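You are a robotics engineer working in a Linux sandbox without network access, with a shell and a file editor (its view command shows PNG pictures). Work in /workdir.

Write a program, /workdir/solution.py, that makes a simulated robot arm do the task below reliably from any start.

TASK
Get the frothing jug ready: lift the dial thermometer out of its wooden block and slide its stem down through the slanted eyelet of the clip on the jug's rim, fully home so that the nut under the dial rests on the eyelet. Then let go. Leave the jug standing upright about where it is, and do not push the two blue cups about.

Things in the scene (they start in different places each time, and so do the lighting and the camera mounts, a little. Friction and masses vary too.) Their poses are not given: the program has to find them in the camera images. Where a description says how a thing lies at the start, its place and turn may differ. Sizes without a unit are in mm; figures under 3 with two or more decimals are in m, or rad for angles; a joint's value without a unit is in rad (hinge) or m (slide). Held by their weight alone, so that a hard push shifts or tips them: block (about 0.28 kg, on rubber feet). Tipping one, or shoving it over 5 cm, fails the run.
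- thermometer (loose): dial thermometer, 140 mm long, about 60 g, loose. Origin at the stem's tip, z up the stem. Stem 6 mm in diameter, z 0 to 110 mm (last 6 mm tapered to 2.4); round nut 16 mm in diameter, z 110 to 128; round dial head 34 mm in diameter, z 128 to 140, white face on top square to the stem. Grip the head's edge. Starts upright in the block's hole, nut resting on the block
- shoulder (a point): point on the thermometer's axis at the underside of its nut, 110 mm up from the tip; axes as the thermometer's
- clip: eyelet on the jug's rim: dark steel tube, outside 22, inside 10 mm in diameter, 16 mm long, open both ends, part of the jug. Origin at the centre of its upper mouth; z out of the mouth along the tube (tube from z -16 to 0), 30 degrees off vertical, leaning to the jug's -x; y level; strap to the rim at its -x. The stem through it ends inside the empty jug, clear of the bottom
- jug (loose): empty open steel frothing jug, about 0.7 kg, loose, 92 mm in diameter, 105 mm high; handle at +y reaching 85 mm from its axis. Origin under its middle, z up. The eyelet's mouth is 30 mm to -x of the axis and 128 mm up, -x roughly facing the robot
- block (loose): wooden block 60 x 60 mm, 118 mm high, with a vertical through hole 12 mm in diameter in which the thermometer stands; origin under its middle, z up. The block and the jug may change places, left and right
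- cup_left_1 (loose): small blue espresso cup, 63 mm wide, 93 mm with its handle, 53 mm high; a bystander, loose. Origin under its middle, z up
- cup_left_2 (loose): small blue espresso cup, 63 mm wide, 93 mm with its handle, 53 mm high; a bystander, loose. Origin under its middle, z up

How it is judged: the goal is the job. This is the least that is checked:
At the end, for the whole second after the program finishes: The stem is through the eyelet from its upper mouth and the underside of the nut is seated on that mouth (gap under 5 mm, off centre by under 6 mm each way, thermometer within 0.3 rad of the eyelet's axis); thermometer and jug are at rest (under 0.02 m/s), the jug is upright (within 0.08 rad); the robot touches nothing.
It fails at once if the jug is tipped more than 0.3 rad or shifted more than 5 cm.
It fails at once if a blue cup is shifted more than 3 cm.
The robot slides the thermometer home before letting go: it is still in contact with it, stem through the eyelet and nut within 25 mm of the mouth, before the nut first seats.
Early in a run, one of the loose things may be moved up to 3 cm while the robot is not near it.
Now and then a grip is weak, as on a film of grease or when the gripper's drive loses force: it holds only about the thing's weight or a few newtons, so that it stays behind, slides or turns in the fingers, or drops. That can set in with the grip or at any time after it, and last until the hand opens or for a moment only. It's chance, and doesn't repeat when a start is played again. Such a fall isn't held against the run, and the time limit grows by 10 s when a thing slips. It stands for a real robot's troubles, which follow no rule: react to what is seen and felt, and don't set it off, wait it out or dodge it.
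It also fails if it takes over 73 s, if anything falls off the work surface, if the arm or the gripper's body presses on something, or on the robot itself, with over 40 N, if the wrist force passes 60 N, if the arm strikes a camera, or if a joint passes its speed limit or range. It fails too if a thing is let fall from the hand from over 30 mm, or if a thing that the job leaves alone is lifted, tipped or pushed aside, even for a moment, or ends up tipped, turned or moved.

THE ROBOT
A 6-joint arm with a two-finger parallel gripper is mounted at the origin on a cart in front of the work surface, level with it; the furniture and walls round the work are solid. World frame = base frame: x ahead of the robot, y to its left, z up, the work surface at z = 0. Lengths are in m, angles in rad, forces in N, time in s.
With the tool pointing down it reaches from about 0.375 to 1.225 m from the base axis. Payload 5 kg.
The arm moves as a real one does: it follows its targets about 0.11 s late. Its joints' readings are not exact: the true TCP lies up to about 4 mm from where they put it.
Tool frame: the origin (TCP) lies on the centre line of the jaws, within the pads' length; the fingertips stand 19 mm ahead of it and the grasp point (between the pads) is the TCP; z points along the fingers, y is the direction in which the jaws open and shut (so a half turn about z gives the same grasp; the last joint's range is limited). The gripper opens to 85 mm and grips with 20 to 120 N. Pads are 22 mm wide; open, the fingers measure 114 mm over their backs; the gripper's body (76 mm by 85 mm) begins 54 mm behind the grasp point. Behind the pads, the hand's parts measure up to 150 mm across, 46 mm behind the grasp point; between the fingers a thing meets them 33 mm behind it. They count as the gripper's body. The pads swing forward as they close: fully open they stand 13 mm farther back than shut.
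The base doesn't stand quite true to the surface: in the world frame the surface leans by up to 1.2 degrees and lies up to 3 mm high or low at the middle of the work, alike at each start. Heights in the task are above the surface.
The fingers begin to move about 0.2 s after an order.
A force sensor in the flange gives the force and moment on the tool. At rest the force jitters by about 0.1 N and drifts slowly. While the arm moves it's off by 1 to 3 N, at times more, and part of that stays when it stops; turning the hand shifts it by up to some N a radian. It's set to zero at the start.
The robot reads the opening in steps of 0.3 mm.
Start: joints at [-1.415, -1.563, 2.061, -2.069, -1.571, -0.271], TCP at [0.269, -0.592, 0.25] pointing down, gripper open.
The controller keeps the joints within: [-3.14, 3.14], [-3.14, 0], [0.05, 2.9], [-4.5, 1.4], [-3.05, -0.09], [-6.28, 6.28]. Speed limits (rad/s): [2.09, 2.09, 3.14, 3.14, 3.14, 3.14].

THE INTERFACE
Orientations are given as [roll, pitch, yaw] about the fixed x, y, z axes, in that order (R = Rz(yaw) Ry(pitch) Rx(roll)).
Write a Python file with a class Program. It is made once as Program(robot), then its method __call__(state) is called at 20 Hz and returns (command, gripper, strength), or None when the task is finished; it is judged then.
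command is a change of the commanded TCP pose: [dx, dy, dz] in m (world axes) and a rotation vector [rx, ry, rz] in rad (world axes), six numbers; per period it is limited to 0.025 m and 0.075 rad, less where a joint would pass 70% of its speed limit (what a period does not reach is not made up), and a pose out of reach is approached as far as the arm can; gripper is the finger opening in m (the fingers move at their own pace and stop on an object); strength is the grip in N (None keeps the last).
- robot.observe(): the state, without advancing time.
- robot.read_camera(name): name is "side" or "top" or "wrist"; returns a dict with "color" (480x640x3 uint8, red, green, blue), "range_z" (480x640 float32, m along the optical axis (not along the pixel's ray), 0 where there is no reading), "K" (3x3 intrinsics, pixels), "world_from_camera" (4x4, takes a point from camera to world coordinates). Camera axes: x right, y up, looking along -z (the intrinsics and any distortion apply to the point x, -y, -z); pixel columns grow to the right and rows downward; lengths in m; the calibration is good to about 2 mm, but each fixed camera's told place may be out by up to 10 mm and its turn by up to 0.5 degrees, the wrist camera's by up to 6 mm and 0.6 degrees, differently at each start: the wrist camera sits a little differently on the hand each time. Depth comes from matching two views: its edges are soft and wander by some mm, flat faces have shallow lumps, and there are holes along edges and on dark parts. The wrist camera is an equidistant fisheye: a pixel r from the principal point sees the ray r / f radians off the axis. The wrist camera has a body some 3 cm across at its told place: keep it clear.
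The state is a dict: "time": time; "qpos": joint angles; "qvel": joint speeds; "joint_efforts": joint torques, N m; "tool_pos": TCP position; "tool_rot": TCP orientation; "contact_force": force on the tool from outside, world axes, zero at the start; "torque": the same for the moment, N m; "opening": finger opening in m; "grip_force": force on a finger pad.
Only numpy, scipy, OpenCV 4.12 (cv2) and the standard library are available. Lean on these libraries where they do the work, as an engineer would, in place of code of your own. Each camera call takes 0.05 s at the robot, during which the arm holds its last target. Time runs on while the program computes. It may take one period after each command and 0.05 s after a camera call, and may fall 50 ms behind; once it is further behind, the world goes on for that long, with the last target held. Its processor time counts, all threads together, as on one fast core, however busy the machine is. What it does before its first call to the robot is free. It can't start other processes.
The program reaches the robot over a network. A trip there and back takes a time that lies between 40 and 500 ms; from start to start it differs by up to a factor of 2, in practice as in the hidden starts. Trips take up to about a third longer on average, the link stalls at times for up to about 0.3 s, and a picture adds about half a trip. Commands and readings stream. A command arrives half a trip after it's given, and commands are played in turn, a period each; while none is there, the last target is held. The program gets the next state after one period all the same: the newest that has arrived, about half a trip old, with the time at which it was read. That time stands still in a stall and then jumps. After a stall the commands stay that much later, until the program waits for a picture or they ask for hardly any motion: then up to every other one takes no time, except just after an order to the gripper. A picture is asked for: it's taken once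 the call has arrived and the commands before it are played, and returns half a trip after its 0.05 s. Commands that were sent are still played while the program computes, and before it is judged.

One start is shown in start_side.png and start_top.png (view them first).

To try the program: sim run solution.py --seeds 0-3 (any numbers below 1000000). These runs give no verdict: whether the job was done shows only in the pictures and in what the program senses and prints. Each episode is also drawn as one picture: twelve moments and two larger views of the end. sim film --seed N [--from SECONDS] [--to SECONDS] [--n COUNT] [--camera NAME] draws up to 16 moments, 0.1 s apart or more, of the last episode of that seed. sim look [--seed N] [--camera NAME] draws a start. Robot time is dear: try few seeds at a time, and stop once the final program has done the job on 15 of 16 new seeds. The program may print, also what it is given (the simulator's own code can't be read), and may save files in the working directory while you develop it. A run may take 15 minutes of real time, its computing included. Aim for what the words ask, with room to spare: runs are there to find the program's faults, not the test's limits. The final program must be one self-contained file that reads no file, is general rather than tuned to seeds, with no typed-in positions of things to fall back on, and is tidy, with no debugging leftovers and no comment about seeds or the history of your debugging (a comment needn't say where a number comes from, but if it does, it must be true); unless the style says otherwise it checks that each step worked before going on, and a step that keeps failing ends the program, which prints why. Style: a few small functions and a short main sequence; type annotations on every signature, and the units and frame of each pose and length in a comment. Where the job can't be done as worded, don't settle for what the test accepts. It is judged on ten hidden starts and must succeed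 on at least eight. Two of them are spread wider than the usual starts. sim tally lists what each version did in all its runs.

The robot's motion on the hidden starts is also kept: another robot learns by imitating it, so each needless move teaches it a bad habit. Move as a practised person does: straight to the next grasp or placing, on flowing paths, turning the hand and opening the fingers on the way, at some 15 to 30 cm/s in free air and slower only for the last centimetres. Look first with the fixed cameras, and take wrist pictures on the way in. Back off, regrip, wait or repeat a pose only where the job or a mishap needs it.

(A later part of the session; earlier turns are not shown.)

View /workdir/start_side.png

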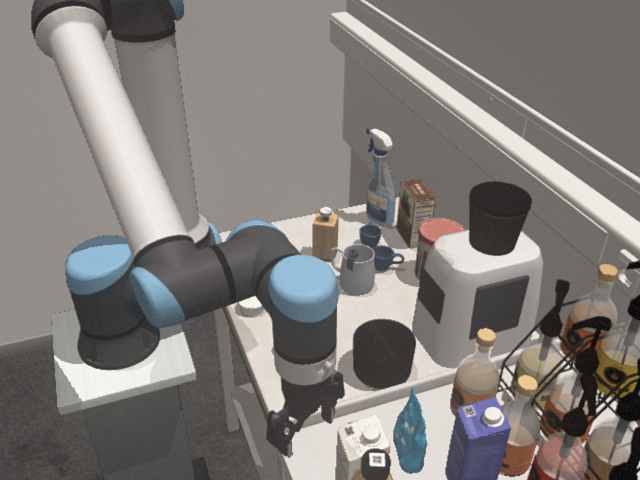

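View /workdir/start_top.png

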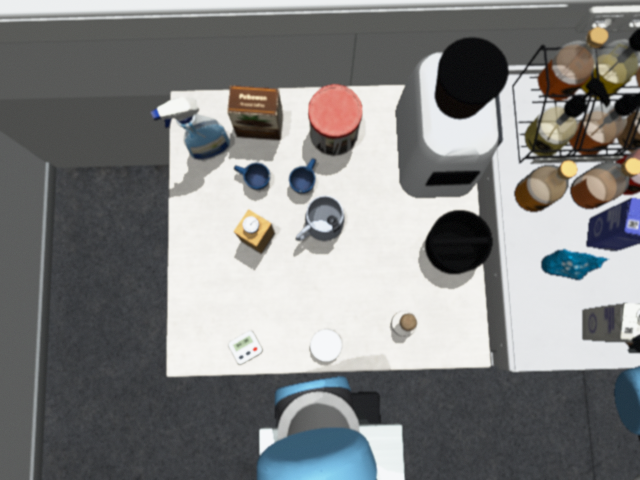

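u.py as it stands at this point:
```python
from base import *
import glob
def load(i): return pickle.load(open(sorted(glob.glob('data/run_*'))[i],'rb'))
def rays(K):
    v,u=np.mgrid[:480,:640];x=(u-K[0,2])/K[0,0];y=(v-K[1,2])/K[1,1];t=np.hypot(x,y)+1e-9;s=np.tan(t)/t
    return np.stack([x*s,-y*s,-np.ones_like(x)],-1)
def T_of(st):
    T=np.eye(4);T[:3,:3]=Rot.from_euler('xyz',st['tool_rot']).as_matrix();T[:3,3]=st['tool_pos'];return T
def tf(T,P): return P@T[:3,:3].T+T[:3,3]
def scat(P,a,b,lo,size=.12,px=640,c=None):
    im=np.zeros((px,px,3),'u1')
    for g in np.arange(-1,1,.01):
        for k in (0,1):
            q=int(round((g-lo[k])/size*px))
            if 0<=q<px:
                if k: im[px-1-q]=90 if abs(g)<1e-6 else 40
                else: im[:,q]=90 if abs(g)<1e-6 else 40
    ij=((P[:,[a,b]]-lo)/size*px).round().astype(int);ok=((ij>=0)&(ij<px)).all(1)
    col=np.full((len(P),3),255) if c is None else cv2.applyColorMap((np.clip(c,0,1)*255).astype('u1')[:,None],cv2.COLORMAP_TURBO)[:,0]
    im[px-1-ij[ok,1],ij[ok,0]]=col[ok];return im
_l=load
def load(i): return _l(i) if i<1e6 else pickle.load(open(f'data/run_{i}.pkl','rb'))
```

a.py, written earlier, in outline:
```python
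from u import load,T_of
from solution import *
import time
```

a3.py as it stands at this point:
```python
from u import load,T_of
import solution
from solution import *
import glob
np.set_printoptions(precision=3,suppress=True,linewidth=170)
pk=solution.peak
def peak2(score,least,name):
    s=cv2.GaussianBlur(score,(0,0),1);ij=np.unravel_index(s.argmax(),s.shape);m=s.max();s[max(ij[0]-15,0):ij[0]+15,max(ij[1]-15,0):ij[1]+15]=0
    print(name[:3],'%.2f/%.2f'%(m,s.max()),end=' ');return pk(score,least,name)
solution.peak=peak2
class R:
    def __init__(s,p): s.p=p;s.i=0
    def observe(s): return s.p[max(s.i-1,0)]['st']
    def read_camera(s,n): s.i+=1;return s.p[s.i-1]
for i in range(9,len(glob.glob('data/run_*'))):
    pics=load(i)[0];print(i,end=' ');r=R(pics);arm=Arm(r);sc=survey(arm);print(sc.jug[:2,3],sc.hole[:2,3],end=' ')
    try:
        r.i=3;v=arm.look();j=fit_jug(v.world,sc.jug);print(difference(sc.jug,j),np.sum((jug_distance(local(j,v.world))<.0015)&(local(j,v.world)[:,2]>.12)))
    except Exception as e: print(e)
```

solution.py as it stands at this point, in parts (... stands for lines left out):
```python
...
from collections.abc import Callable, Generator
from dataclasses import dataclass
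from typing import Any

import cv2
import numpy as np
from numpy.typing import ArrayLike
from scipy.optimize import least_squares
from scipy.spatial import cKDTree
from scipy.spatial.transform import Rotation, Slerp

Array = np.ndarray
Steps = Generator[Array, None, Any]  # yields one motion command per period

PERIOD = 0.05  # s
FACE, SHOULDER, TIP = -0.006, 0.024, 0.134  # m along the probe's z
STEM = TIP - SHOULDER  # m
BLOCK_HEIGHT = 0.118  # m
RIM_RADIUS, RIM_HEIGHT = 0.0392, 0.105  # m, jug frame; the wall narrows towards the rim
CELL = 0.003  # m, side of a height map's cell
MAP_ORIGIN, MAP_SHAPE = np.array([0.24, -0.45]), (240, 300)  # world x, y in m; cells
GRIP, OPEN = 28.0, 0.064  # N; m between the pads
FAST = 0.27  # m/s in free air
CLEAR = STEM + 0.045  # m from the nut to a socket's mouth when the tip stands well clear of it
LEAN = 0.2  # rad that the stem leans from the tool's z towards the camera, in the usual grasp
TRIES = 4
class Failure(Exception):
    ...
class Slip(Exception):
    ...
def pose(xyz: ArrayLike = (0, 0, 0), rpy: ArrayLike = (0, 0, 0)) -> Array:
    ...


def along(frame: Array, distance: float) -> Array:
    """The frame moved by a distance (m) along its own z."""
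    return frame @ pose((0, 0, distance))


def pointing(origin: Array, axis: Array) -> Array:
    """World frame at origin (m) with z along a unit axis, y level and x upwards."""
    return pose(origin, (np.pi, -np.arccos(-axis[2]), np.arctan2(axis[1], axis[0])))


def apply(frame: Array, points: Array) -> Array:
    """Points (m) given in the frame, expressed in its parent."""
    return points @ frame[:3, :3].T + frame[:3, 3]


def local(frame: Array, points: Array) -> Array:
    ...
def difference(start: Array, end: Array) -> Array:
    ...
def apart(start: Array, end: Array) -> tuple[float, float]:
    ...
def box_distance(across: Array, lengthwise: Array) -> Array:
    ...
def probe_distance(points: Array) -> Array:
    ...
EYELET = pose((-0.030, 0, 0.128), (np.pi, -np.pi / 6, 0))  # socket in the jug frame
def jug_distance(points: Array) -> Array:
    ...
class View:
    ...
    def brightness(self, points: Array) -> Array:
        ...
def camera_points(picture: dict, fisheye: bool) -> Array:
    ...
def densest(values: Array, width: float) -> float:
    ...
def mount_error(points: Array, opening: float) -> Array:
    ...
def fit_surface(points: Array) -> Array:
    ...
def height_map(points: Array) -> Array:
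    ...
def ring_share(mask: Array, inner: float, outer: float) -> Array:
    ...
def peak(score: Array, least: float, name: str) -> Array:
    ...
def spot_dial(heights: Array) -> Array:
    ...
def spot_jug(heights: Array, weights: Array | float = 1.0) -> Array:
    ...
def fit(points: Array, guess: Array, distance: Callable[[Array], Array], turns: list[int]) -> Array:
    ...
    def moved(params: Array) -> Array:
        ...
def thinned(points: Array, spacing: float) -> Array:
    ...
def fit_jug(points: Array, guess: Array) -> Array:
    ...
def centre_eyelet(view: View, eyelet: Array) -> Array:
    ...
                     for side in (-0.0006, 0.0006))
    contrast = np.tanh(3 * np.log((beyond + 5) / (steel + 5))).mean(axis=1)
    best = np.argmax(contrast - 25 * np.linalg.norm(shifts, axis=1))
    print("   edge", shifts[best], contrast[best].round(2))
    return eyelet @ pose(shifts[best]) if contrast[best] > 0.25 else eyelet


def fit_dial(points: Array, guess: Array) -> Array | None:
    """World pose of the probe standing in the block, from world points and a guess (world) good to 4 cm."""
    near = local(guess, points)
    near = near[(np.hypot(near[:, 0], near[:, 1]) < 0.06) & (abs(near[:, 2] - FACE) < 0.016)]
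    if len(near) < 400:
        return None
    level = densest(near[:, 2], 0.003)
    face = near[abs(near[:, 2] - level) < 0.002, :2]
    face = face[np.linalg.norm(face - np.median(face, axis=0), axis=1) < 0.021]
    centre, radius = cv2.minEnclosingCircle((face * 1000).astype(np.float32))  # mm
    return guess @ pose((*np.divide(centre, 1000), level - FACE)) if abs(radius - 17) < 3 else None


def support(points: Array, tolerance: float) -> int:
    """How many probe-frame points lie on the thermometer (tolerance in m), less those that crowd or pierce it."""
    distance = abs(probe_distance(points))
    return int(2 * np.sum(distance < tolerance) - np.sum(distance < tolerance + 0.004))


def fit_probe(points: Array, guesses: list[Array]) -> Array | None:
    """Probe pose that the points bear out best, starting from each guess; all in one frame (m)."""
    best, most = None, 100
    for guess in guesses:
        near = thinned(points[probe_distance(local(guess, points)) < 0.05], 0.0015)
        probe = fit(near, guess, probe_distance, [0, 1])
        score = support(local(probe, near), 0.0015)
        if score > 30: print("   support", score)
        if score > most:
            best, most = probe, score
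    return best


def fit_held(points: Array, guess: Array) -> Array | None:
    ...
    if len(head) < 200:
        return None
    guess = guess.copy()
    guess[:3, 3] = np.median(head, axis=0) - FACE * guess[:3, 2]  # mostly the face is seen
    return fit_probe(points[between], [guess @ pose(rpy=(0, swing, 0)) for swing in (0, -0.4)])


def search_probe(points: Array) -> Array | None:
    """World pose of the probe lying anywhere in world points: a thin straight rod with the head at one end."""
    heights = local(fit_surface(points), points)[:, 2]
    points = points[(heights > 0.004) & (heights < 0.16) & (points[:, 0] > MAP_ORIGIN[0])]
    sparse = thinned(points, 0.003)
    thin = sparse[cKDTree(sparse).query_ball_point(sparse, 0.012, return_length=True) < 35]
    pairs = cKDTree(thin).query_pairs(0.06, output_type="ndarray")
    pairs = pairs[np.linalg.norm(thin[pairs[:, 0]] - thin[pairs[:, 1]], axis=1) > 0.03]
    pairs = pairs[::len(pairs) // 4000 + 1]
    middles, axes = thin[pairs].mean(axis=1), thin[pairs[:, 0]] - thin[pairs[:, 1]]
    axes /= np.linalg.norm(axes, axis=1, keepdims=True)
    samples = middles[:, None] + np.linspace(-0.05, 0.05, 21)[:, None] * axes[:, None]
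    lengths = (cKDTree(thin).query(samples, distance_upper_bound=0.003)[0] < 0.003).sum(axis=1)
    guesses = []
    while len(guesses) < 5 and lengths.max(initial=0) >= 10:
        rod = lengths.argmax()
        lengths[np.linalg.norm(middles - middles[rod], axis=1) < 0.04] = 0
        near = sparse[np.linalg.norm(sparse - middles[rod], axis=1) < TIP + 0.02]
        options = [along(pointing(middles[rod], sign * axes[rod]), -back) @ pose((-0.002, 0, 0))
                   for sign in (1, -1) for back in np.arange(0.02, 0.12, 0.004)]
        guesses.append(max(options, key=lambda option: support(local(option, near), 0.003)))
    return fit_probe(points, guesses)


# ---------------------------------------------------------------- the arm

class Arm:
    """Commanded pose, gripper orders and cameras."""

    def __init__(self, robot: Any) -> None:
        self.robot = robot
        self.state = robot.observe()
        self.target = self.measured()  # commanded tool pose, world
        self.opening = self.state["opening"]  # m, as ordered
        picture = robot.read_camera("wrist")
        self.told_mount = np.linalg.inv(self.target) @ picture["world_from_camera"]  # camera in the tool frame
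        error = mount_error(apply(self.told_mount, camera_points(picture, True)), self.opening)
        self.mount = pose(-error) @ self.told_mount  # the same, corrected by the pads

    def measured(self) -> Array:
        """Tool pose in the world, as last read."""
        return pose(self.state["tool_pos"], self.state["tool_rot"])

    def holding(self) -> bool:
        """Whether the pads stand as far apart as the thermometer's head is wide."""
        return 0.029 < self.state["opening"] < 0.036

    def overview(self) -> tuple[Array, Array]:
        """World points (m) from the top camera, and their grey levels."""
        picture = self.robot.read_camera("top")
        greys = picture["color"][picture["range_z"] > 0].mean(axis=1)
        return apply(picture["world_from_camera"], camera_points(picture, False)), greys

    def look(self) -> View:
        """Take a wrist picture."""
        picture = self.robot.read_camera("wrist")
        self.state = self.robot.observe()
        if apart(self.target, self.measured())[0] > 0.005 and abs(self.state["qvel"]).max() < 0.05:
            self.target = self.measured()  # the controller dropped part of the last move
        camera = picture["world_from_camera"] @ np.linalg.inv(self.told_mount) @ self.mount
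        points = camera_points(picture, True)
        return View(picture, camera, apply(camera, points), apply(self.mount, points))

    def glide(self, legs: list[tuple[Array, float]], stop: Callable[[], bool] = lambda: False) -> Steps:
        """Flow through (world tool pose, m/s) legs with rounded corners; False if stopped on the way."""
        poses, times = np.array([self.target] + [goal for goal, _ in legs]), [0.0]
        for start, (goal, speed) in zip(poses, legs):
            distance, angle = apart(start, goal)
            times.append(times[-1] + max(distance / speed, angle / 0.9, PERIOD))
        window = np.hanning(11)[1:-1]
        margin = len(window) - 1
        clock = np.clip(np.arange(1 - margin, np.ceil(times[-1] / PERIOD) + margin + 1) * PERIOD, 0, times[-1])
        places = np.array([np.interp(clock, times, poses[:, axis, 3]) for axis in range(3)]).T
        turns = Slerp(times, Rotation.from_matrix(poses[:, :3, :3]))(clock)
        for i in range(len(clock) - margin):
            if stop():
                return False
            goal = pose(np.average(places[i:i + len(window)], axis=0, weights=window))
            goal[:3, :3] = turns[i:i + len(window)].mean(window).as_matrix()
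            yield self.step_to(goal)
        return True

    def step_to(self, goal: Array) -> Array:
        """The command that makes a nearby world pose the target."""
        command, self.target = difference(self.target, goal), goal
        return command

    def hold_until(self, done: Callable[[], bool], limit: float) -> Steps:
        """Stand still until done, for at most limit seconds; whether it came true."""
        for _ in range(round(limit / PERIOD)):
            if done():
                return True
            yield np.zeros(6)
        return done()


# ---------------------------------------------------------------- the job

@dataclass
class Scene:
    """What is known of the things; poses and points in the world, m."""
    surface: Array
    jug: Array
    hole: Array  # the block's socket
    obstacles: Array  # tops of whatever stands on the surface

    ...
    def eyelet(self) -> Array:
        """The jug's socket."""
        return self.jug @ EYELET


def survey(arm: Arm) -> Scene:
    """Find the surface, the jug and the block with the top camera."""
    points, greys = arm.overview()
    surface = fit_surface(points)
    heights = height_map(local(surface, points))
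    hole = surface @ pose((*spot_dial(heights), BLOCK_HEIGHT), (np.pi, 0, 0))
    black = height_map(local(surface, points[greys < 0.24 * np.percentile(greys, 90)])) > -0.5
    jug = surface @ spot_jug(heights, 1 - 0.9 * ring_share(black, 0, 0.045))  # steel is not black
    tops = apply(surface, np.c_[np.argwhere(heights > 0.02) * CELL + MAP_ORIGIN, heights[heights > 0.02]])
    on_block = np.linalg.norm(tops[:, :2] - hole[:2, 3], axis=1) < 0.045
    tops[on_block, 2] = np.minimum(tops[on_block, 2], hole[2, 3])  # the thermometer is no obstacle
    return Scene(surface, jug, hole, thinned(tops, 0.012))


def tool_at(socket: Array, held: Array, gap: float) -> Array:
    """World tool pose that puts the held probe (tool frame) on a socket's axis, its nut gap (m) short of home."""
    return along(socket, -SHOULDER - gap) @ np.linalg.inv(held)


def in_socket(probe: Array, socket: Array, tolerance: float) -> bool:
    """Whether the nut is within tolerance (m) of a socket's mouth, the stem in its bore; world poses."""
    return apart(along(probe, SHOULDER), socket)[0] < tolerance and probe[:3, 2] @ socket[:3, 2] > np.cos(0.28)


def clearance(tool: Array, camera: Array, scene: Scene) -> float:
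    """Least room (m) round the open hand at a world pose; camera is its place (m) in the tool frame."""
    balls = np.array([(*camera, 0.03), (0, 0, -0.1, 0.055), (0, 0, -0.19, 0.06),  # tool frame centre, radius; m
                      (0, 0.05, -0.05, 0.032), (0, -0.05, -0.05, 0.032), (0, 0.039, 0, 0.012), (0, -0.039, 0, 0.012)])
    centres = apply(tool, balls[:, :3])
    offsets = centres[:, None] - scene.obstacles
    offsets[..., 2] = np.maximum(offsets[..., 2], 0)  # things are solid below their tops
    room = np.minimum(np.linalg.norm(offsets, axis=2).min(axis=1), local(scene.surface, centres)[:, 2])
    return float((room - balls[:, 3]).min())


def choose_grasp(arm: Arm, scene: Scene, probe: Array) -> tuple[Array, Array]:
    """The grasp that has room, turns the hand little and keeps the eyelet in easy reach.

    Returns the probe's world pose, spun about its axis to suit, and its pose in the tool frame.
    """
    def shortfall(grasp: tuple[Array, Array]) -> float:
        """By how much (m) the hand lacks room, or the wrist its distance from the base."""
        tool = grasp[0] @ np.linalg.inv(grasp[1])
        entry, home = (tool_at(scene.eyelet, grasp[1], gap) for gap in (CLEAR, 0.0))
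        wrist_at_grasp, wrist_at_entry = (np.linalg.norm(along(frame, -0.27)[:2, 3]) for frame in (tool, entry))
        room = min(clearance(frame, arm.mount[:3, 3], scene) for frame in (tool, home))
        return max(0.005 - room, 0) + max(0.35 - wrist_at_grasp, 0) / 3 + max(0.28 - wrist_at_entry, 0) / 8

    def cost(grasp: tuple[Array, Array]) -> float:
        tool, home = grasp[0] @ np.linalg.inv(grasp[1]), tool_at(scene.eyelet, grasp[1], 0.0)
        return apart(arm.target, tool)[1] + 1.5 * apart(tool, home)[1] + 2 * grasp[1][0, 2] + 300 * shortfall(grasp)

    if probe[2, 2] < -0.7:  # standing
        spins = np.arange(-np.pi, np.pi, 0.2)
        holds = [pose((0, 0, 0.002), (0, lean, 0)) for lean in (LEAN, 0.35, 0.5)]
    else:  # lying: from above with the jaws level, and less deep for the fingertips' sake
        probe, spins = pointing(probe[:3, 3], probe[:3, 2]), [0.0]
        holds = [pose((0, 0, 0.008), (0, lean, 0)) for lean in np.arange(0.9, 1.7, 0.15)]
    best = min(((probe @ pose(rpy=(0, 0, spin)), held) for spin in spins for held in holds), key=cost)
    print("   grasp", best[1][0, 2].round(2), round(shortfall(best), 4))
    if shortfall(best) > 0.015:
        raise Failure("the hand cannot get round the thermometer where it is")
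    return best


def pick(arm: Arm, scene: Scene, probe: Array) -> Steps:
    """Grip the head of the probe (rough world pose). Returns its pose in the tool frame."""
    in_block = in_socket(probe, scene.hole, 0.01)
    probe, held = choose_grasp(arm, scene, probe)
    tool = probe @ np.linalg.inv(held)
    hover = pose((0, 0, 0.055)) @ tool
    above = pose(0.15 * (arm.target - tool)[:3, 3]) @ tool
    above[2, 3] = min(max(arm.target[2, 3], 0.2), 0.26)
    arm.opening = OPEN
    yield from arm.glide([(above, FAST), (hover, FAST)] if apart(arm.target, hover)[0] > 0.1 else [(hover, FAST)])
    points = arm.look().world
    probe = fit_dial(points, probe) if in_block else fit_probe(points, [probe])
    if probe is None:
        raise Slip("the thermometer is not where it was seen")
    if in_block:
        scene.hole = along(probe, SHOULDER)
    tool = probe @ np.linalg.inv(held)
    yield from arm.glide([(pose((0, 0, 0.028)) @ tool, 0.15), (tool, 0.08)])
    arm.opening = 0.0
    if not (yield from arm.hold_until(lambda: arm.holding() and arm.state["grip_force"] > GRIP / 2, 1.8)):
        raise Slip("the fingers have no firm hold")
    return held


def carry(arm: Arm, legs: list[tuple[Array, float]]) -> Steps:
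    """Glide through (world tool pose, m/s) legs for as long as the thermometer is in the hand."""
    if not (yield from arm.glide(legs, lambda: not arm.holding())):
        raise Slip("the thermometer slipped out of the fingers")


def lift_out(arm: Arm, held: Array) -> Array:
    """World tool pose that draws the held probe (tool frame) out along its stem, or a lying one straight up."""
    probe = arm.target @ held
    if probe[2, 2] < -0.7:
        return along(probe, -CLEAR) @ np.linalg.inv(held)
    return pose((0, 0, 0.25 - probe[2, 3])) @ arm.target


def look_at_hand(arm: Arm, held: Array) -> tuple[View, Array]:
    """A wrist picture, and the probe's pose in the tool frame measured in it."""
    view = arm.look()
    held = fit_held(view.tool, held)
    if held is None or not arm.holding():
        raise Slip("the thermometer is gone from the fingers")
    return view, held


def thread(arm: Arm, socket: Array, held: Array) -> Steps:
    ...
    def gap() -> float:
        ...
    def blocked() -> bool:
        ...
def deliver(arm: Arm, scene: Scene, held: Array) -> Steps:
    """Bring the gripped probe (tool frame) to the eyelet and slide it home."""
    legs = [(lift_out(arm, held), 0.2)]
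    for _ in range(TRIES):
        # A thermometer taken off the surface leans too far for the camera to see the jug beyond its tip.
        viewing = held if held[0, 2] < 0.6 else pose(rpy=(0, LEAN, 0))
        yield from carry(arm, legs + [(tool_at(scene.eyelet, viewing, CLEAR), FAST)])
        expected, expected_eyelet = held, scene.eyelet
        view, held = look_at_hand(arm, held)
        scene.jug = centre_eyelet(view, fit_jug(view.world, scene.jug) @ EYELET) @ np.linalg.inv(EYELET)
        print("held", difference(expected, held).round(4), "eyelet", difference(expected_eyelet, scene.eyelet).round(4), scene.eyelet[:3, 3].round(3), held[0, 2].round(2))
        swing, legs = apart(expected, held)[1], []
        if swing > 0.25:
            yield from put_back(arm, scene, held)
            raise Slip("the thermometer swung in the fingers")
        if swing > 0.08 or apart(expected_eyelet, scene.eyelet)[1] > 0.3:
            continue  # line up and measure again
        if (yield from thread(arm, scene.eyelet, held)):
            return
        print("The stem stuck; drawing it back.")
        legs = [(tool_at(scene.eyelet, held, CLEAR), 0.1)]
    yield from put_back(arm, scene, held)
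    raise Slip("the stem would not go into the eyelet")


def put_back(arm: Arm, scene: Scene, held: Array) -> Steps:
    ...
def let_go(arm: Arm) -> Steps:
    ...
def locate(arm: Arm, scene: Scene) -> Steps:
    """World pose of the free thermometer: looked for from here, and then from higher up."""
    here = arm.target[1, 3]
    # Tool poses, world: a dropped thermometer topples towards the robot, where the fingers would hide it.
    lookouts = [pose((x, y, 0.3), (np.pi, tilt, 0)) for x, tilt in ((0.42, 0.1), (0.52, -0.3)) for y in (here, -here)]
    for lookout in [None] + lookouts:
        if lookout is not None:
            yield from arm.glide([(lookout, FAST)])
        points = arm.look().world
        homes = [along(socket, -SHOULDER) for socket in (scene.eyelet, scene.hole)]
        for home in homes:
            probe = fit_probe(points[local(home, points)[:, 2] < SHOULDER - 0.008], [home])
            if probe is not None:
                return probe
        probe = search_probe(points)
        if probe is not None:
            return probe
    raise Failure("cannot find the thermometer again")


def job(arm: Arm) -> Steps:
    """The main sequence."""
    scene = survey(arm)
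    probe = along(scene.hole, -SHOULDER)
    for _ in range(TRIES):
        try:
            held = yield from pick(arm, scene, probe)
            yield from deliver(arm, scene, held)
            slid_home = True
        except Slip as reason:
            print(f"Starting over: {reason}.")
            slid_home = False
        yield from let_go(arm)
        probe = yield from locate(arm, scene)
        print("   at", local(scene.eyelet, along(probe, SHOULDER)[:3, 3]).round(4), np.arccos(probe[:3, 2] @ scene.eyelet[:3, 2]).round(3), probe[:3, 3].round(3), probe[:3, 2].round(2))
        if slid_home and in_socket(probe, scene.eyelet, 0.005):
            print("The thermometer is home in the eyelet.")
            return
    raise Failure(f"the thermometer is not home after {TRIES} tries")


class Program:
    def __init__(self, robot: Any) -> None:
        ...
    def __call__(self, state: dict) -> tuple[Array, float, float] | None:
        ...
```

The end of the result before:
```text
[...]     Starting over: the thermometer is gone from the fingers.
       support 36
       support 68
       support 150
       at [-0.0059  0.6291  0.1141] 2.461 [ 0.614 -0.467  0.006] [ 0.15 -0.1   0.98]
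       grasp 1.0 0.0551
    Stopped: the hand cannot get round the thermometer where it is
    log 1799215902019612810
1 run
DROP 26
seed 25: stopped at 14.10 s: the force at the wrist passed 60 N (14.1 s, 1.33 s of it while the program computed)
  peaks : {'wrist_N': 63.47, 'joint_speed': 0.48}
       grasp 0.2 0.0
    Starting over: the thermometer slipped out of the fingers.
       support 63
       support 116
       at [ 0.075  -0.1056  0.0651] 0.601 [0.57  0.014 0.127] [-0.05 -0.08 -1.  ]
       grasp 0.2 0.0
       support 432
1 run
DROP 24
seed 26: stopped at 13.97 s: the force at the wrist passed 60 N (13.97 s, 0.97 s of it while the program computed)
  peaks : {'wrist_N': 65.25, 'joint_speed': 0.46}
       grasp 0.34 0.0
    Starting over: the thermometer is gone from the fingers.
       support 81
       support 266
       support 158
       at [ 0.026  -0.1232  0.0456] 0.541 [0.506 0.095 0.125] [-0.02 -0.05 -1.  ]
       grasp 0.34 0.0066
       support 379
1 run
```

```bash
cd /workdir; python3 -c "
from u import *
rows=[]
for i in (1799215870698190949,1799215902019612810):
    ps=[p['color'][...,::-1] for p in load(i)[0][3:]];print(len(ps));ps=(ps[1:]+[ps[0]*0]*3)[:3];rows.append(np.hstack(ps))
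cv2.imwrite('m.png',np.vstack(rows))
a=[cv2.imread(sorted(glob.glob(f'pics/film_*_{s}.png'))[-1])[675:] for s in (25,26)]
cv2.imwrite('m2.png',np.vstack(a))"
```

View /workdir/m.png

View /workdir/m2.png

```text
6
4
```

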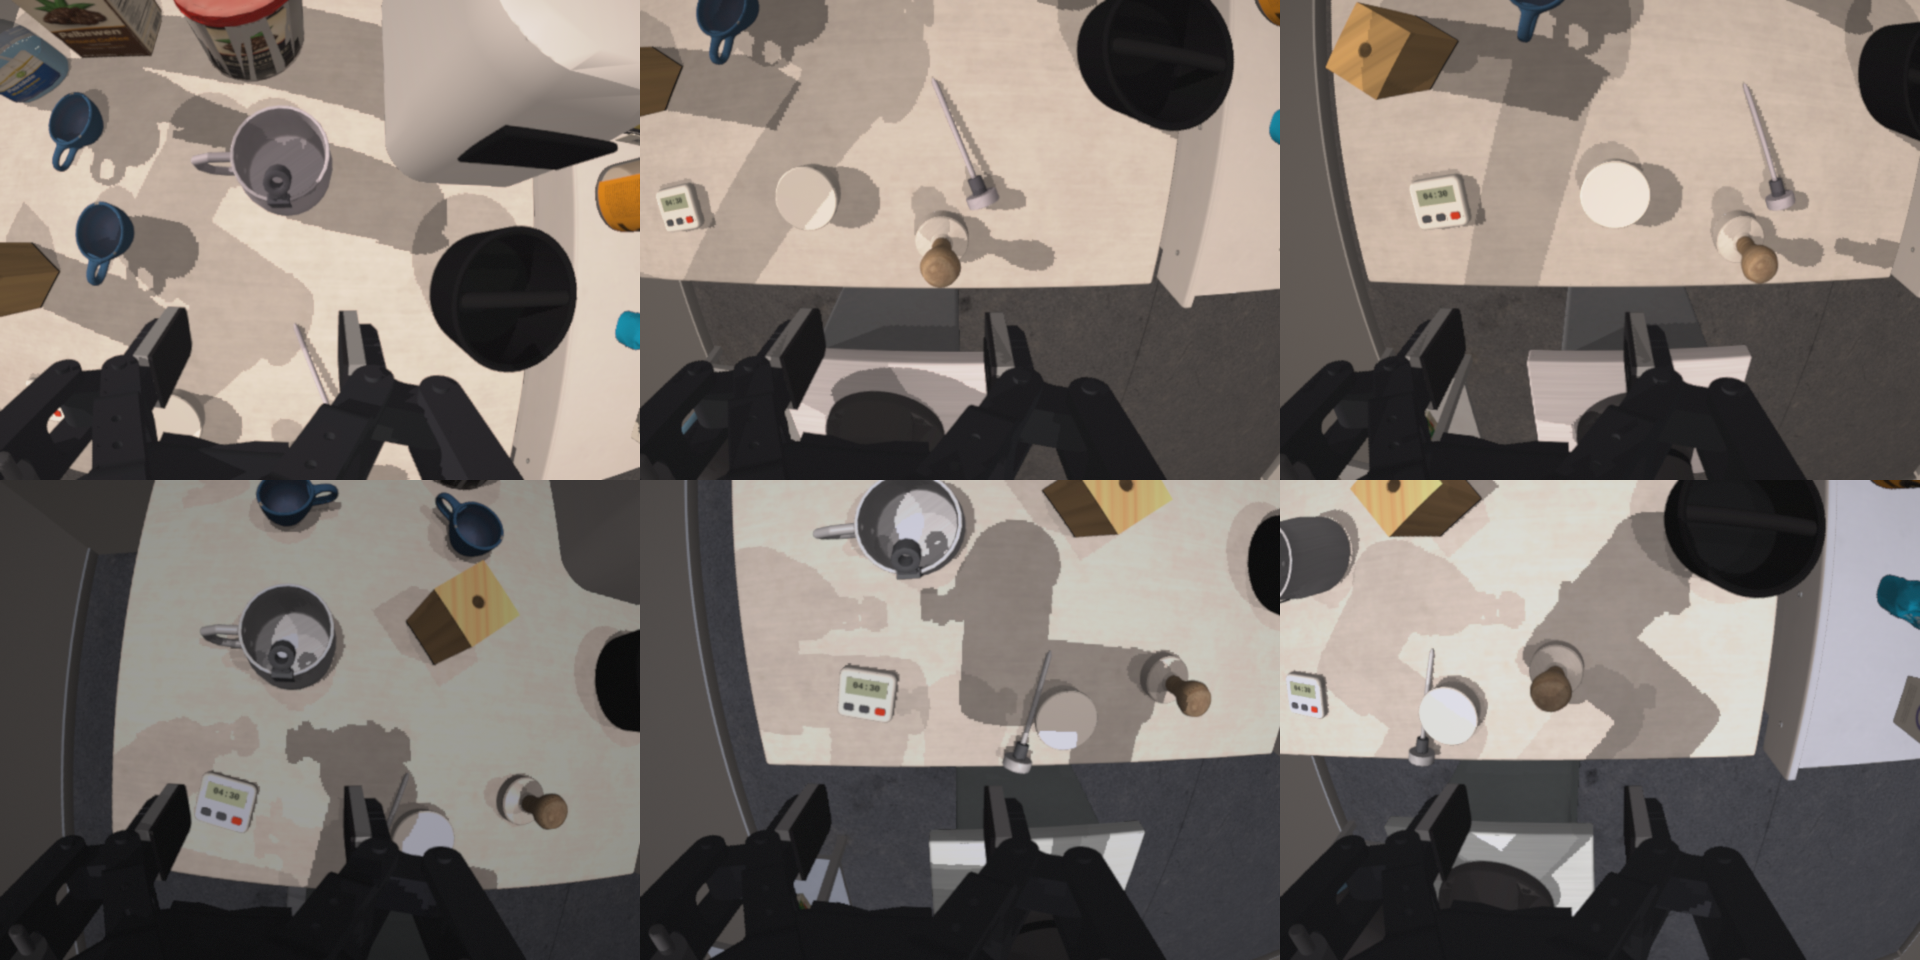

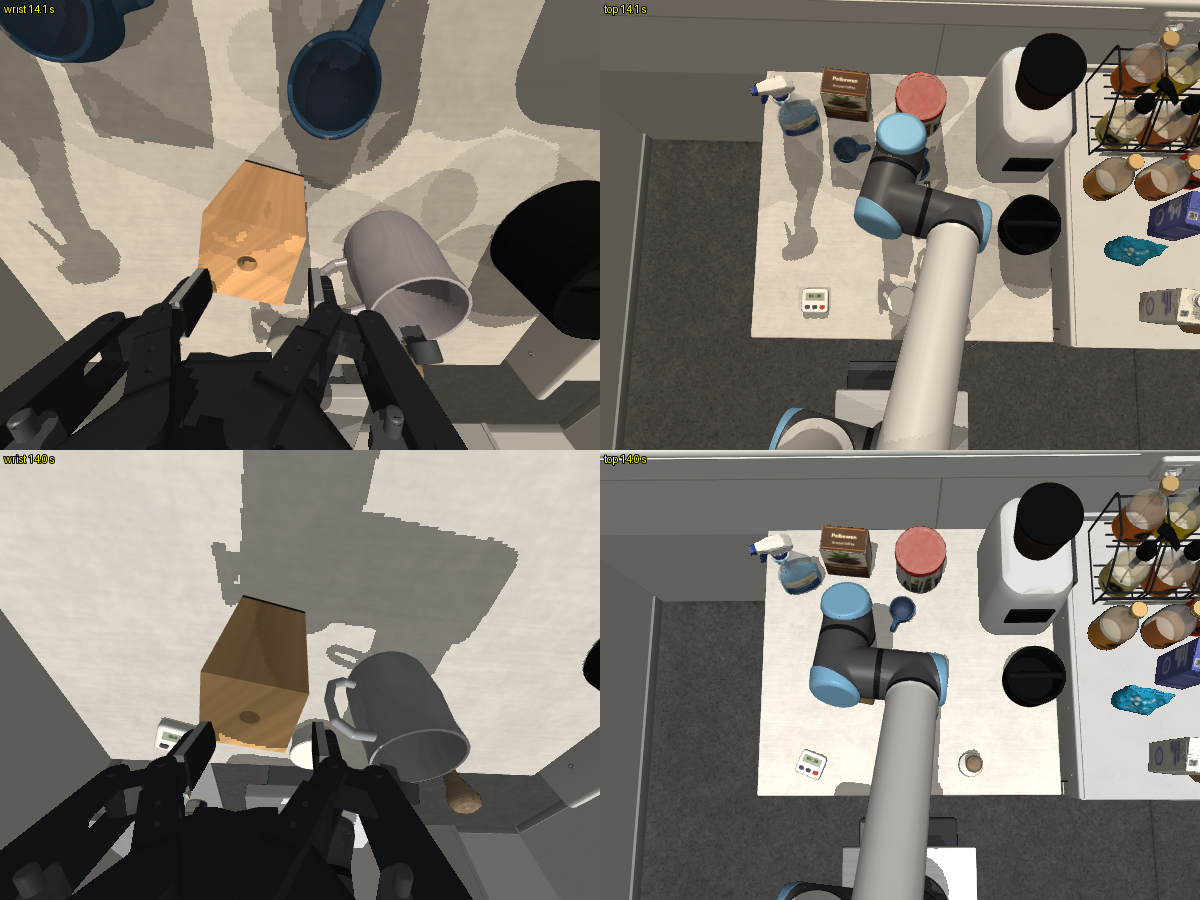

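```bash
cd /workdir; cat > a5.py <<'E'
exec(open('a3.py').read().split('for i in range(9')[0].replace('solution.peak=peak2',''))
from u import scat
rows=[]
for i,k,px in ((1799215870698190949,5,(342,192)),(1799215902019612810,5,(377,278))):
    pics=load(i)[0];r=R(pics);arm=Arm(r);r.i=k;v=arm.look();S=fit_surface(v.world);P=local(S,v.world)
    q=local(v.camera,v.world);rr=np.hypot(q[:,0],q[:,1]);t=np.arctan2(rr,-q[:,2])/rr;K=pics[k]['K'];uv=np.c_[K[0,2]+K[0,0]*t*q[:,0],K[1,2]-K[1,1]*t*q[:,1]]
    c=P[np.argmin(np.linalg.norm(uv-px,axis=1))];print(c);P=P-[*c[:2],0];P=P[(P[:,2]>.003)&(abs(P[:,1])<.05)&(abs(P[:,0]-.05)<.09)]
    rows.append(np.hstack([scat(P,0,1,[-.04,-.09],.18,c=P[:,2]/.04),scat(P,0,2,[-.04,-.02],.18),scat(P,1,2,[-.04,-.02],.08)]))
cv2.imwrite('m.png',np.vstack(rows))
E
python3 a5.py
```

View /workdir/m.png

```text
[ 0.394 -0.136  0.025]
[0.293 0.055 0.024]
```

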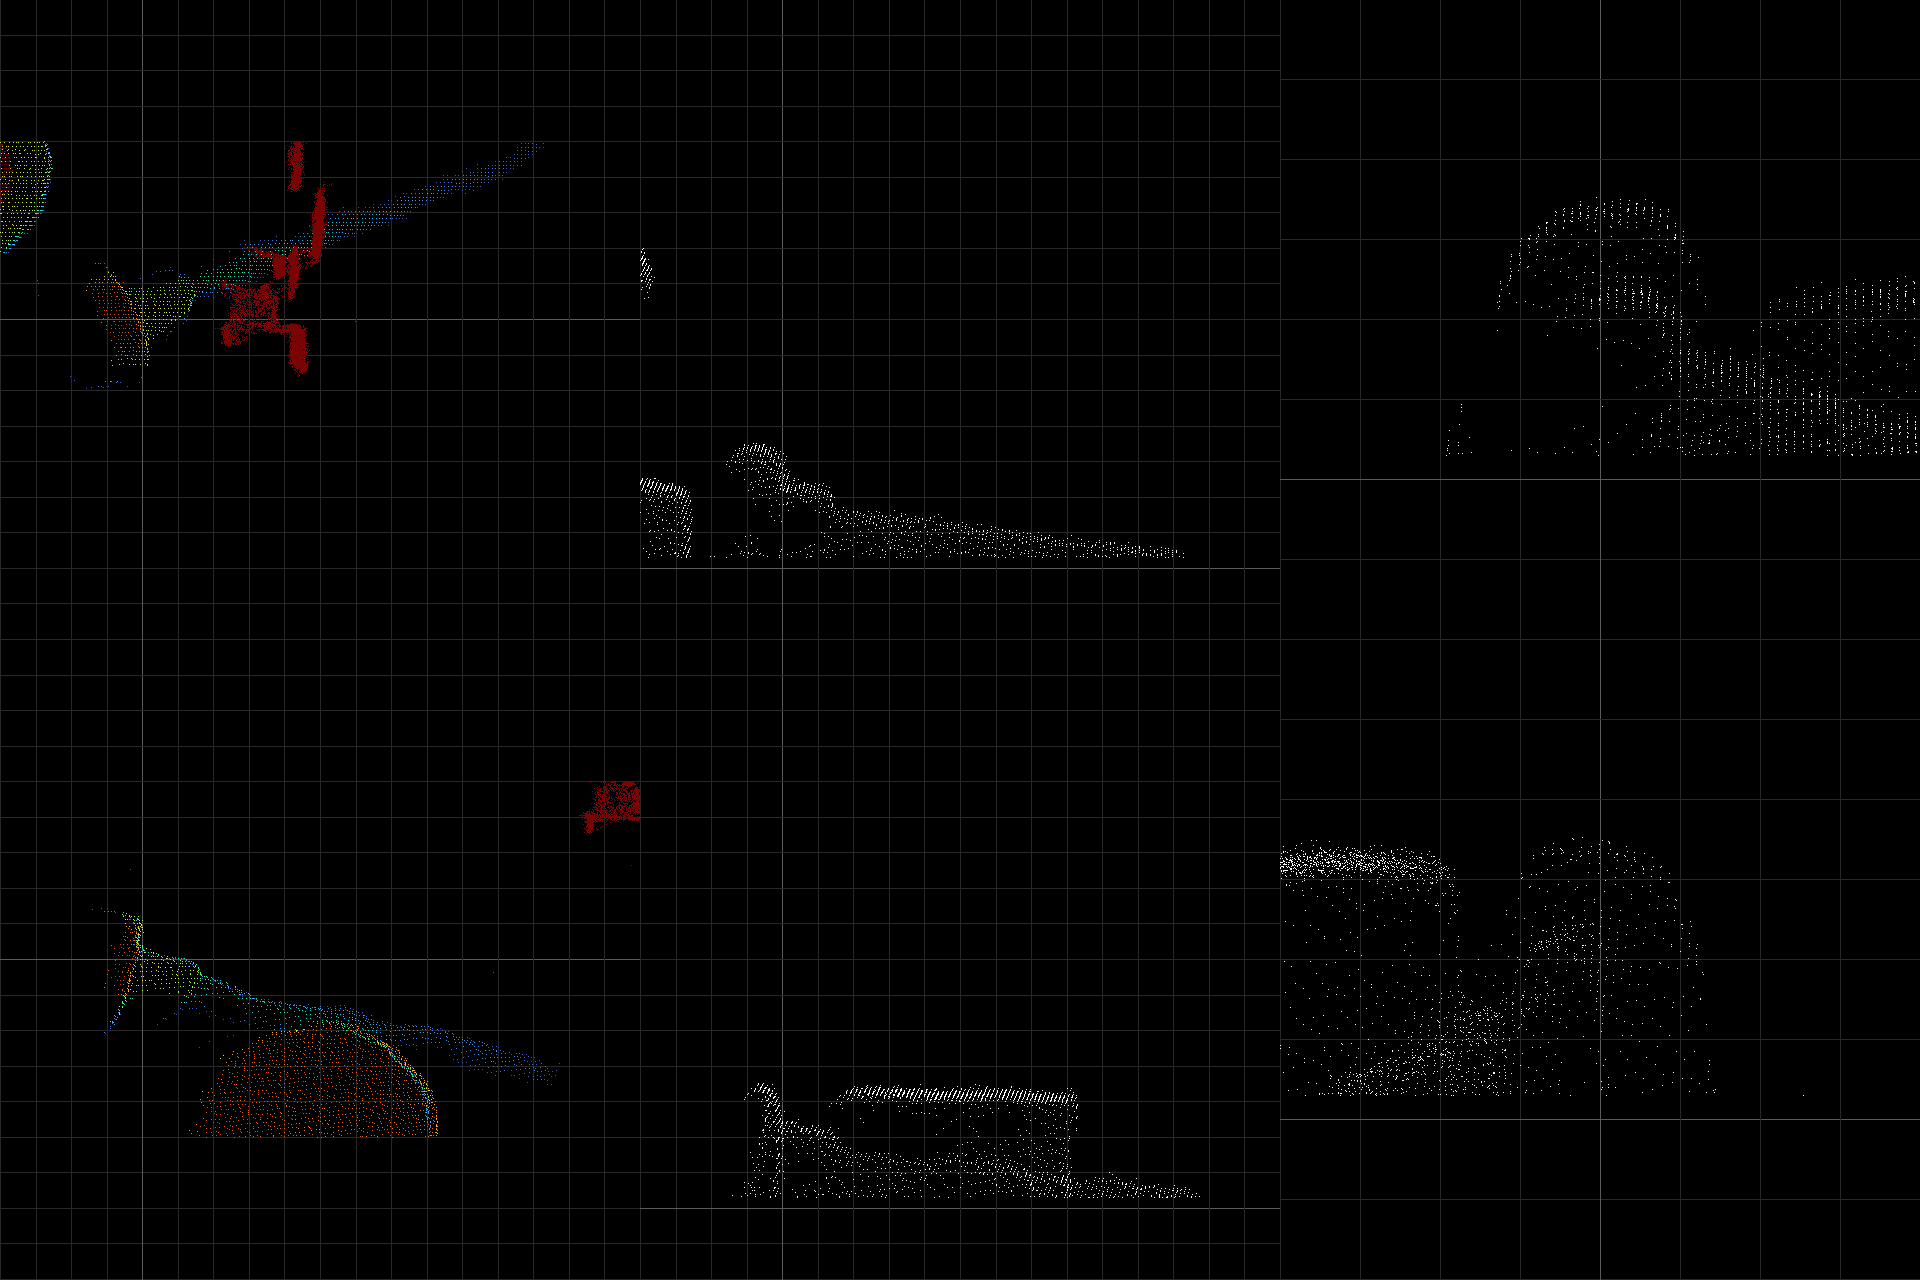

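```bash
cd /workdir; python3 - <<'E'
s=open('solution.py').read()
def rep(a,b):
    global s
    assert s.count(a)==1,a
    s=s.replace(a,b)
def between(a,b,new):
    global s
    i=s.index(a);j=s.index(b,i);s=s[:i]+new+s[j:]
rep("from scipy.spatial import cKDTree\n","")
between("def pointing(","def apply(","")
between("def search_probe(","# ---------------------------------------------------------------- the arm",'''def fit_lying(points: Array) -> Array | None:
    """World pose (x upwards) of the probe lying on the surface, found in world points by its sloping ridge."""
    surface = fit_surface(points)
    level = local(surface, points)
    heights = height_map(level[level[:, 2] < 0.15])
    # Samples: m from the head towards the tip, m to the side, height in m.
    ridge = [(0, -0.007, 0.032), (0, 0.007, 0.032), (0.012, 0, 0.024), (0.02, 0, 0.022)]
    ridge += [(x, 0, 0.018 - 0.12 * x) for x in np.arange(0.034, 0.11, 0.012)]
    flanks = [(x, y, 0) for x in (0.04, 0.06, 0.08, 0.1) for y in (-0.013, 0.013)] + [(-0.02, 0, 0)]
    samples, yaws = np.array(ridge + flanks), np.arange(-np.pi, np.pi, 0.04)
    heads = np.argwhere(abs(heights - 0.034) < 0.004)
    if not len(heads):
        return None
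    offsets = np.rint([apply(pose(rpy=(0, 0, yaw)), samples)[:, :2] / CELL for yaw in yaws]).astype(int)
    cells = np.clip(heads[:, None, None] + offsets, 0, np.subtract(MAP_SHAPE, 1))
    match = np.exp(-((heights[cells[..., 0], cells[..., 1]] - samples[:, 2]) / 0.005) ** 2)
    score = match[..., :len(ridge)].mean(axis=2) * match[..., len(ridge):].mean(axis=2) ** 0.5
    head, yaw = np.unravel_index(score.argmax(), score.shape)
    print("   lying", score.max().round(2))
    if score.max() < 0.5:
        return None
    guess = surface @ pose((*(MAP_ORIGIN + CELL * heads[head]), 0.017), (np.pi, 0.12 - np.pi / 2, yaws[yaw]))
    return fit(points[level[:, 2] > 0.008], guess, probe_distance, [0])


def fit_threaded(points: Array, socket: Array) -> Array | None:
    """World pose of a probe whose stem is in a socket (world), home or sagging part of the way in."""
    near = local(socket, points)
    points = points[(near[:, 2] < -0.008) & (np.linalg.norm(near, axis=1) < TIP + 0.02)]
    guesses = [along(socket @ pose((0, 0, 0.008), (0, sag, 0)), -0.008 - SHOULDER - gap)
               for gap in np.arange(0, STEM, 0.005) for sag in (0, 0.12, 0.24)]
    sparse = thinned(points, 0.003)
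    probe = fit_probe(points, [max(guesses, key=lambda guess: support(local(guess, sparse), 0.003))])
    return probe if probe is not None and gap_in(socket, probe) is not None else None


def gap_in(socket: Array, probe: Array) -> float | None:
    """Distance (m) from the nut to a socket's mouth, or None if the stem is not through it; world poses."""
    x, y, z = local(probe, socket[:3, 3])
    threaded = np.hypot(x, y) < 0.007 and SHOULDER - 0.005 < z < TIP and probe[:3, 2] @ socket[:3, 2] > np.cos(0.4)
    return z - SHOULDER if threaded else None


''')
between("def fit_dial(","def support(",'''def fit_dial(points: Array, surface: Array, guess: Array) -> Array | None:
    """World pose of the probe standing in the block, from world points; its guess (world) is good to 4 cm."""
    near = local(surface, points[np.linalg.norm(points[:, :2] - guess[:2, 3], axis=1) < 0.065])
    near = near[abs(near[:, 2] - (BLOCK_HEIGHT + SHOULDER - FACE)) < 0.01]
    if len(near) < 400:
        return None
    level = densest(near[:, 2], 0.003)
    face = near[abs(near[:, 2] - level) < 0.002, :2]
    face = face[np.linalg.norm(face - np.median(face, axis=0), axis=1) < 0.021]
    centre, radius = cv2.minEnclosingCircle((face * 1000).astype(np.float32))  # mm
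    if abs(radius - 17) > 3:
        return None
    return surface @ pose((*np.divide(centre, 1000), level + FACE), (np.pi, 0, np.arctan2(guess[1, 0], guess[0, 0])))


''')
rep("best, most = None, 100","best, most = None, 150")
rep('''    obstacles: Array  # tops of whatever stands on the surface
''','''    obstacles: Array  # tops of whatever stands on the surface, in the surface's frame
''')
rep("poses and points in the world, m.","poses in the world, m.")
rep('''        return self.jug @ EYELET

''','''        return self.jug @ EYELET

    def relevel(self, surface: Array) -> None:
        """Set the jug on a better measured surface (world pose)."""
        self.jug, self.surface = surface @ np.linalg.inv(self.surface) @ self.jug, surface

''')
between("    hole = surface @ pose((*spot_dial","def tool_at",'''    dial = spot_dial(heights)
    black = height_map(local(surface, points[greys < 0.24 * np.percentile(greys, 90)])) > -0.5
    jug = spot_jug(heights, 1 - 0.9 * ring_share(black, 0, 0.045))  # steel is not black
    tops = np.c_[np.argwhere(heights > 0.02) * CELL + MAP_ORIGIN, heights[heights > 0.02]]
    on_block = np.linalg.norm(tops[:, :2] - dial, axis=1) < 0.045
    tops[on_block, 2] = np.minimum(tops[on_block, 2], BLOCK_HEIGHT - 0.01)  # the thermometer is no obstacle
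    return Scene(surface, surface @ jug, surface @ pose((*dial, BLOCK_HEIGHT), (np.pi, 0, 0)), thinned(tops, 0.012))


''')
between("def in_socket(","def clearance","")
between("    centres = apply(tool, balls","    return float((room",'''    centres = local(scene.surface, apply(tool, balls[:, :3]))
    offsets = centres[:, None] - scene.obstacles
    offsets[..., 2] = np.maximum(offsets[..., 2], 0)  # things are solid below their tops
    room = np.minimum(np.linalg.norm(offsets, axis=2).min(axis=1), centres[:, 2])
''')
rep('''    if probe[2, 2] < -0.7:  # standing
''','''    if not lying(probe):
''')
rep('''    else:  # lying: from above with the jaws level, and less deep for the fingertips' sake
        probe, spins = pointing(probe[:3, 3], probe[:3, 2]), [0.0]
''','''    else:  # from above with the jaws level, and less deep for the fingertips' sake
        spins = [0.0]
''')
rep('''def clearance(''','''def lying(probe: Array) -> bool:
    """Whether the probe (world pose) is nearer to level than it can be in a socket."""
    return probe[2, 2] > -0.4


def clearance(''')
rep("    in_block = in_socket(probe, scene.hole, 0.01)\n","    in_block = gap_in(scene.hole, probe) is not None\n")
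between("    points = arm.look().world\n    probe = fit_dial","    tool = probe @ np.linalg.inv(held)\n    yield from arm.glide([(pose((0, 0, 0.028","    probe = find_head(arm, scene, probe)\n")
rep("    in_block = gap_in(scene.hole, probe) is not None\n","")
rep('''def pick(''','''def find_head(arm: Arm, scene: Scene, guess: Array) -> Array:
    """World pose of the probe from a close wrist picture, spun about its axis as the guess (world) is."""
    points = arm.look().world
    if lying(guess):
        probe = fit_lying(points)
    elif gap_in(scene.hole, guess) is None:
        probe = fit_probe(points, [guess])
    else:
        scene.relevel(fit_surface(points))
        probe = fit_dial(points, scene.surface, guess)
        if probe is not None:
            scene.hole = along(probe, SHOULDER)
    if probe is None or apart(guess, probe)[0] > 0.06 or apart(guess, probe)[1] > 0.3:
        raise Slip("the thermometer is not where it was seen")
    return probe


def pick(''')
between("def lift_out(","def look_at_hand",'''def lift_out(arm: Arm, scene: Scene, held: Array) -> Array:
    """World tool pose that draws the held probe (tool frame) out along its stem, or a lying one straight up."""
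    probe = arm.target @ held
    if lying(probe):
        return pose((0, 0, 0.25 - probe[2, 3])) @ arm.target
    return along(probe, (gap_in(scene.eyelet, probe) or 0.0) - CLEAR) @ np.linalg.inv(held)


''')
rep("lift_out(arm, held), 0.2","lift_out(arm, scene, held), 0.2")
between("        homes = [along(socket","    raise Failure(\"cannot find the thermometer again",'''        for socket in (scene.eyelet, scene.hole):
            probe = fit_threaded(points, socket)
            if probe is not None:
                return probe
        probe = fit_lying(points)
        if probe is not None:
            return probe
''')
rep('''        if slid_home and in_socket(probe, scene.eyelet, 0.005):
''','''        gap = gap_in(scene.eyelet, probe)
        if slid_home and gap is not None and gap < 0.004:
''')
open('solution.py','w').write(s)
E
cat > a5.py <<'E'
exec(open('a3.py').read().split('for i in range(9')[0].replace('solution.peak=peak2',''))
import time
for i in range(9,len(glob.glob('data/run_*'))):
    pics=load(i)[0];r=R(pics);arm=Arm(r);sc=survey(arm);S0=sc.surface;arm.look;
    try: p=find_head(arm,sc,along(sc.hole,-SHOULDER))
    except Exception as e: print(i,e);continue
    print(i,S0[:2,2],sc.surface[:2,2],p[:3,3])
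    for k in range(4,len(pics)):
        r.i=k;v=arm.look();t=time.time();o=[fit_threaded(v.world,sc.eyelet),fit_threaded(v.world,sc.hole),fit_lying(v.world)]
        print('      ',k,[None if p is None else np.r_[p[:3,3],p[:3,2]] for p in o],round(time.time()-t,2),';')
E
python3 a5.py | tr '\n' ' ' | sed 's/;/\n/g; s/  */ /g'
```

```text
9 [-0.007 -0.008] [-0.001 -0.015] [ 0.524 -0.12 0.14 ] support 517 lying 0.35 4 [array([ 0.47 , 0.184, 0.162, 0.51 , -0.06 , -0.858]), None, None] 0.17 
 10 [-0.002 -0.006] [ 0.003 -0.019] [0.521 0.238 0.145] support 762 lying 0.3 4 [None, None, None] 0.16 
 11 [-0.01 -0.012] [ 0.006 -0.01 ] [0.485 0.263 0.146] support 511 lying 0.24 4 [None, None, None] 0.16 
 12 [-0.002 -0.009] [-0.001 -0.024] [0.516 0.185 0.145] support 801 lying 0.25 4 [None, None, None] 0.15 
 13 [-0.007 -0.005] [ 0.005 -0.018] [0.492 0.266 0.145] support 841 lying 0.25 4 [None, None, None] 0.14 
 14 [-0.013 -0.011] [ 0.005 -0.02 ] [ 0.425 -0.124 0.14 ] support 480 lying 0.32 4 [array([ 0.563, 0.128, 0.163, 0.488, 0.082, -0.869]), None, None] 0.1 
 15 [-0.011 -0.01 ] [-0.002 -0.02 ] [ 0.613 -0.065 0.142] support 784 lying 0.31 4 [None, None, None] 0.18 
 16 [-0.005 -0.014] [ 0.001 -0.02 ] [0.672 0.229 0.146] support 733 lying 0.34 4 [array([ 0.409, -0.144, 0.144, 0.498, 0.097, -0.862]), None, None] 0.17 
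 17 [-0.002 -0.006] [ 0.011 -0.012] [0.475 0.286 0.145] support 775 lying 0.28 4 [None, None, None] 0.15 
 18 [-0.011 -0.012] [-0.001 -0.01 ] [ 0.517 -0.074 0.142] support 489 lying 0.34 4 [None, None, None] 0.15 
 19 [-0.008 -0.004] [-0.007 -0.015] [ 0.608 -0.169 0.141] support 791 lying 0.34 4 [None, None, None] 0.13 
 20 [-0. -0.011] [ 0.004 -0.025] [0.549 0.202 0.146] 21 [-0.007 -0.005] [ 0. -0.01] [ 0.579 -0.168 0.141] support 463 lying 0.26 4 [None, None, None] 0.15 
 22 [-0.004 -0.009] [ 0.007 -0.013] [0.613 0.166 0.145] 23 [-0.008 -0.009] [-0. -0.015] [ 0.521 -0.119 0.141] support 546 lying 0.35 4 [None, None, None] 0.16 
 24 [-0.011 -0.007] [-0.008 -0.012] [ 0.494 -0.17 0.14 ] support 485 lying 0.39 4 [None, None, None] 0.15 
 25 [-0.003 -0.004] [ 0.002 -0.019] [ 0.428 -0.149 0.141] support 866 lying 0.3 4 [None, array([ 0.427, -0.151, 0.14 , 0.007, -0.003, -1. ]), None] 0.13 
 support 51 lying 0.29 5 [None, None, None] 0.12 
 support 455 lying 0.29 6 [None, None, None] 0.26 
 26 [-0.01 -0.017] [ 0.004 -0.011] [0.515 0.084 0.143] support 119 support 834 lying 0.35 4 [None, array([ 0.515, 0.082, 0.143, -0.005, 0.016, -1. ]), None] 0.19 
 lying 0.24 5 [None, None, None] 0.12 
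 support 785 lying 0.23 6 [None, None, None] 0.13 
 27 [-0.009 -0.011] [-0.003 -0.015] [ 0.58 -0.006 0.143] lying 0.33 4 [None, None, None] 0.11 
 lying 0.41 5 [None, None, None] 0.12 
 lying 0.35 6 [None, None, None] 0.13 
 lying 0.25 7 [None, None, None] 0.08 
 lying 0.87 8 [None, None, array([ 0.297, 0.067, 0.016, 0.966, -0.231, -0.12 ])] 0.12 
 28 [-0.009 -0.01 ] [ 0.009 -0.013] [0.545 0.248 0.146] lying 0.3 4 [None, None, None] 0.11 
 29 [-0.006 -0.009] [-0.008 -0.015] [ 0.62 -0.166 0.141] lying 0.35 4 [None, None, None] 0.1 
 lying 0.34 5 [None, None, None] 0.1 
 lying 0.26 6 [None, None, None] 0.09 
 lying 0.35 7 [None, None, None] 0.14 
 lying 0.34 8 [None, None, None] 0.14 
 30 [-0.009 -0.01 ] [ 0.009 -0.013] [0.545 0.248 0.146] lying 0.28 4 [None, None, None] 0.14 
 lying 0.89 5 [None, None, array([ 0.385, -0.137, 0.013, 0.918, 0.378, -0.118])] 0.14 
 lying 0.86 6 [None, None, array([ 0.383, -0.138, 0.013, 0.919, 0.376, -0.121])] 0.13 
 lying 0.78 7 [None, None, array([ 0.385, -0.136, 0.014, 0.92 , 0.374, -0.117])] 0.17 
 lying 0.89 8 [None, None, array([ 0.384, -0.14 , 0.013, 0.908, 0.402, -0.119])] 0.17 
 31 [-0.009 -0.011] [-0.003 -0.015] [ 0.58 -0.006 0.143] lying 0.35 4 [None, None, None] 0.09 
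 lying 0.65 5 [None, None, array([ 0.283, 0.052, 0.016, 0.967, -0.227, -0.119])] 0.11 
 lying 0.44 6 [None, None, None] 0.09
```

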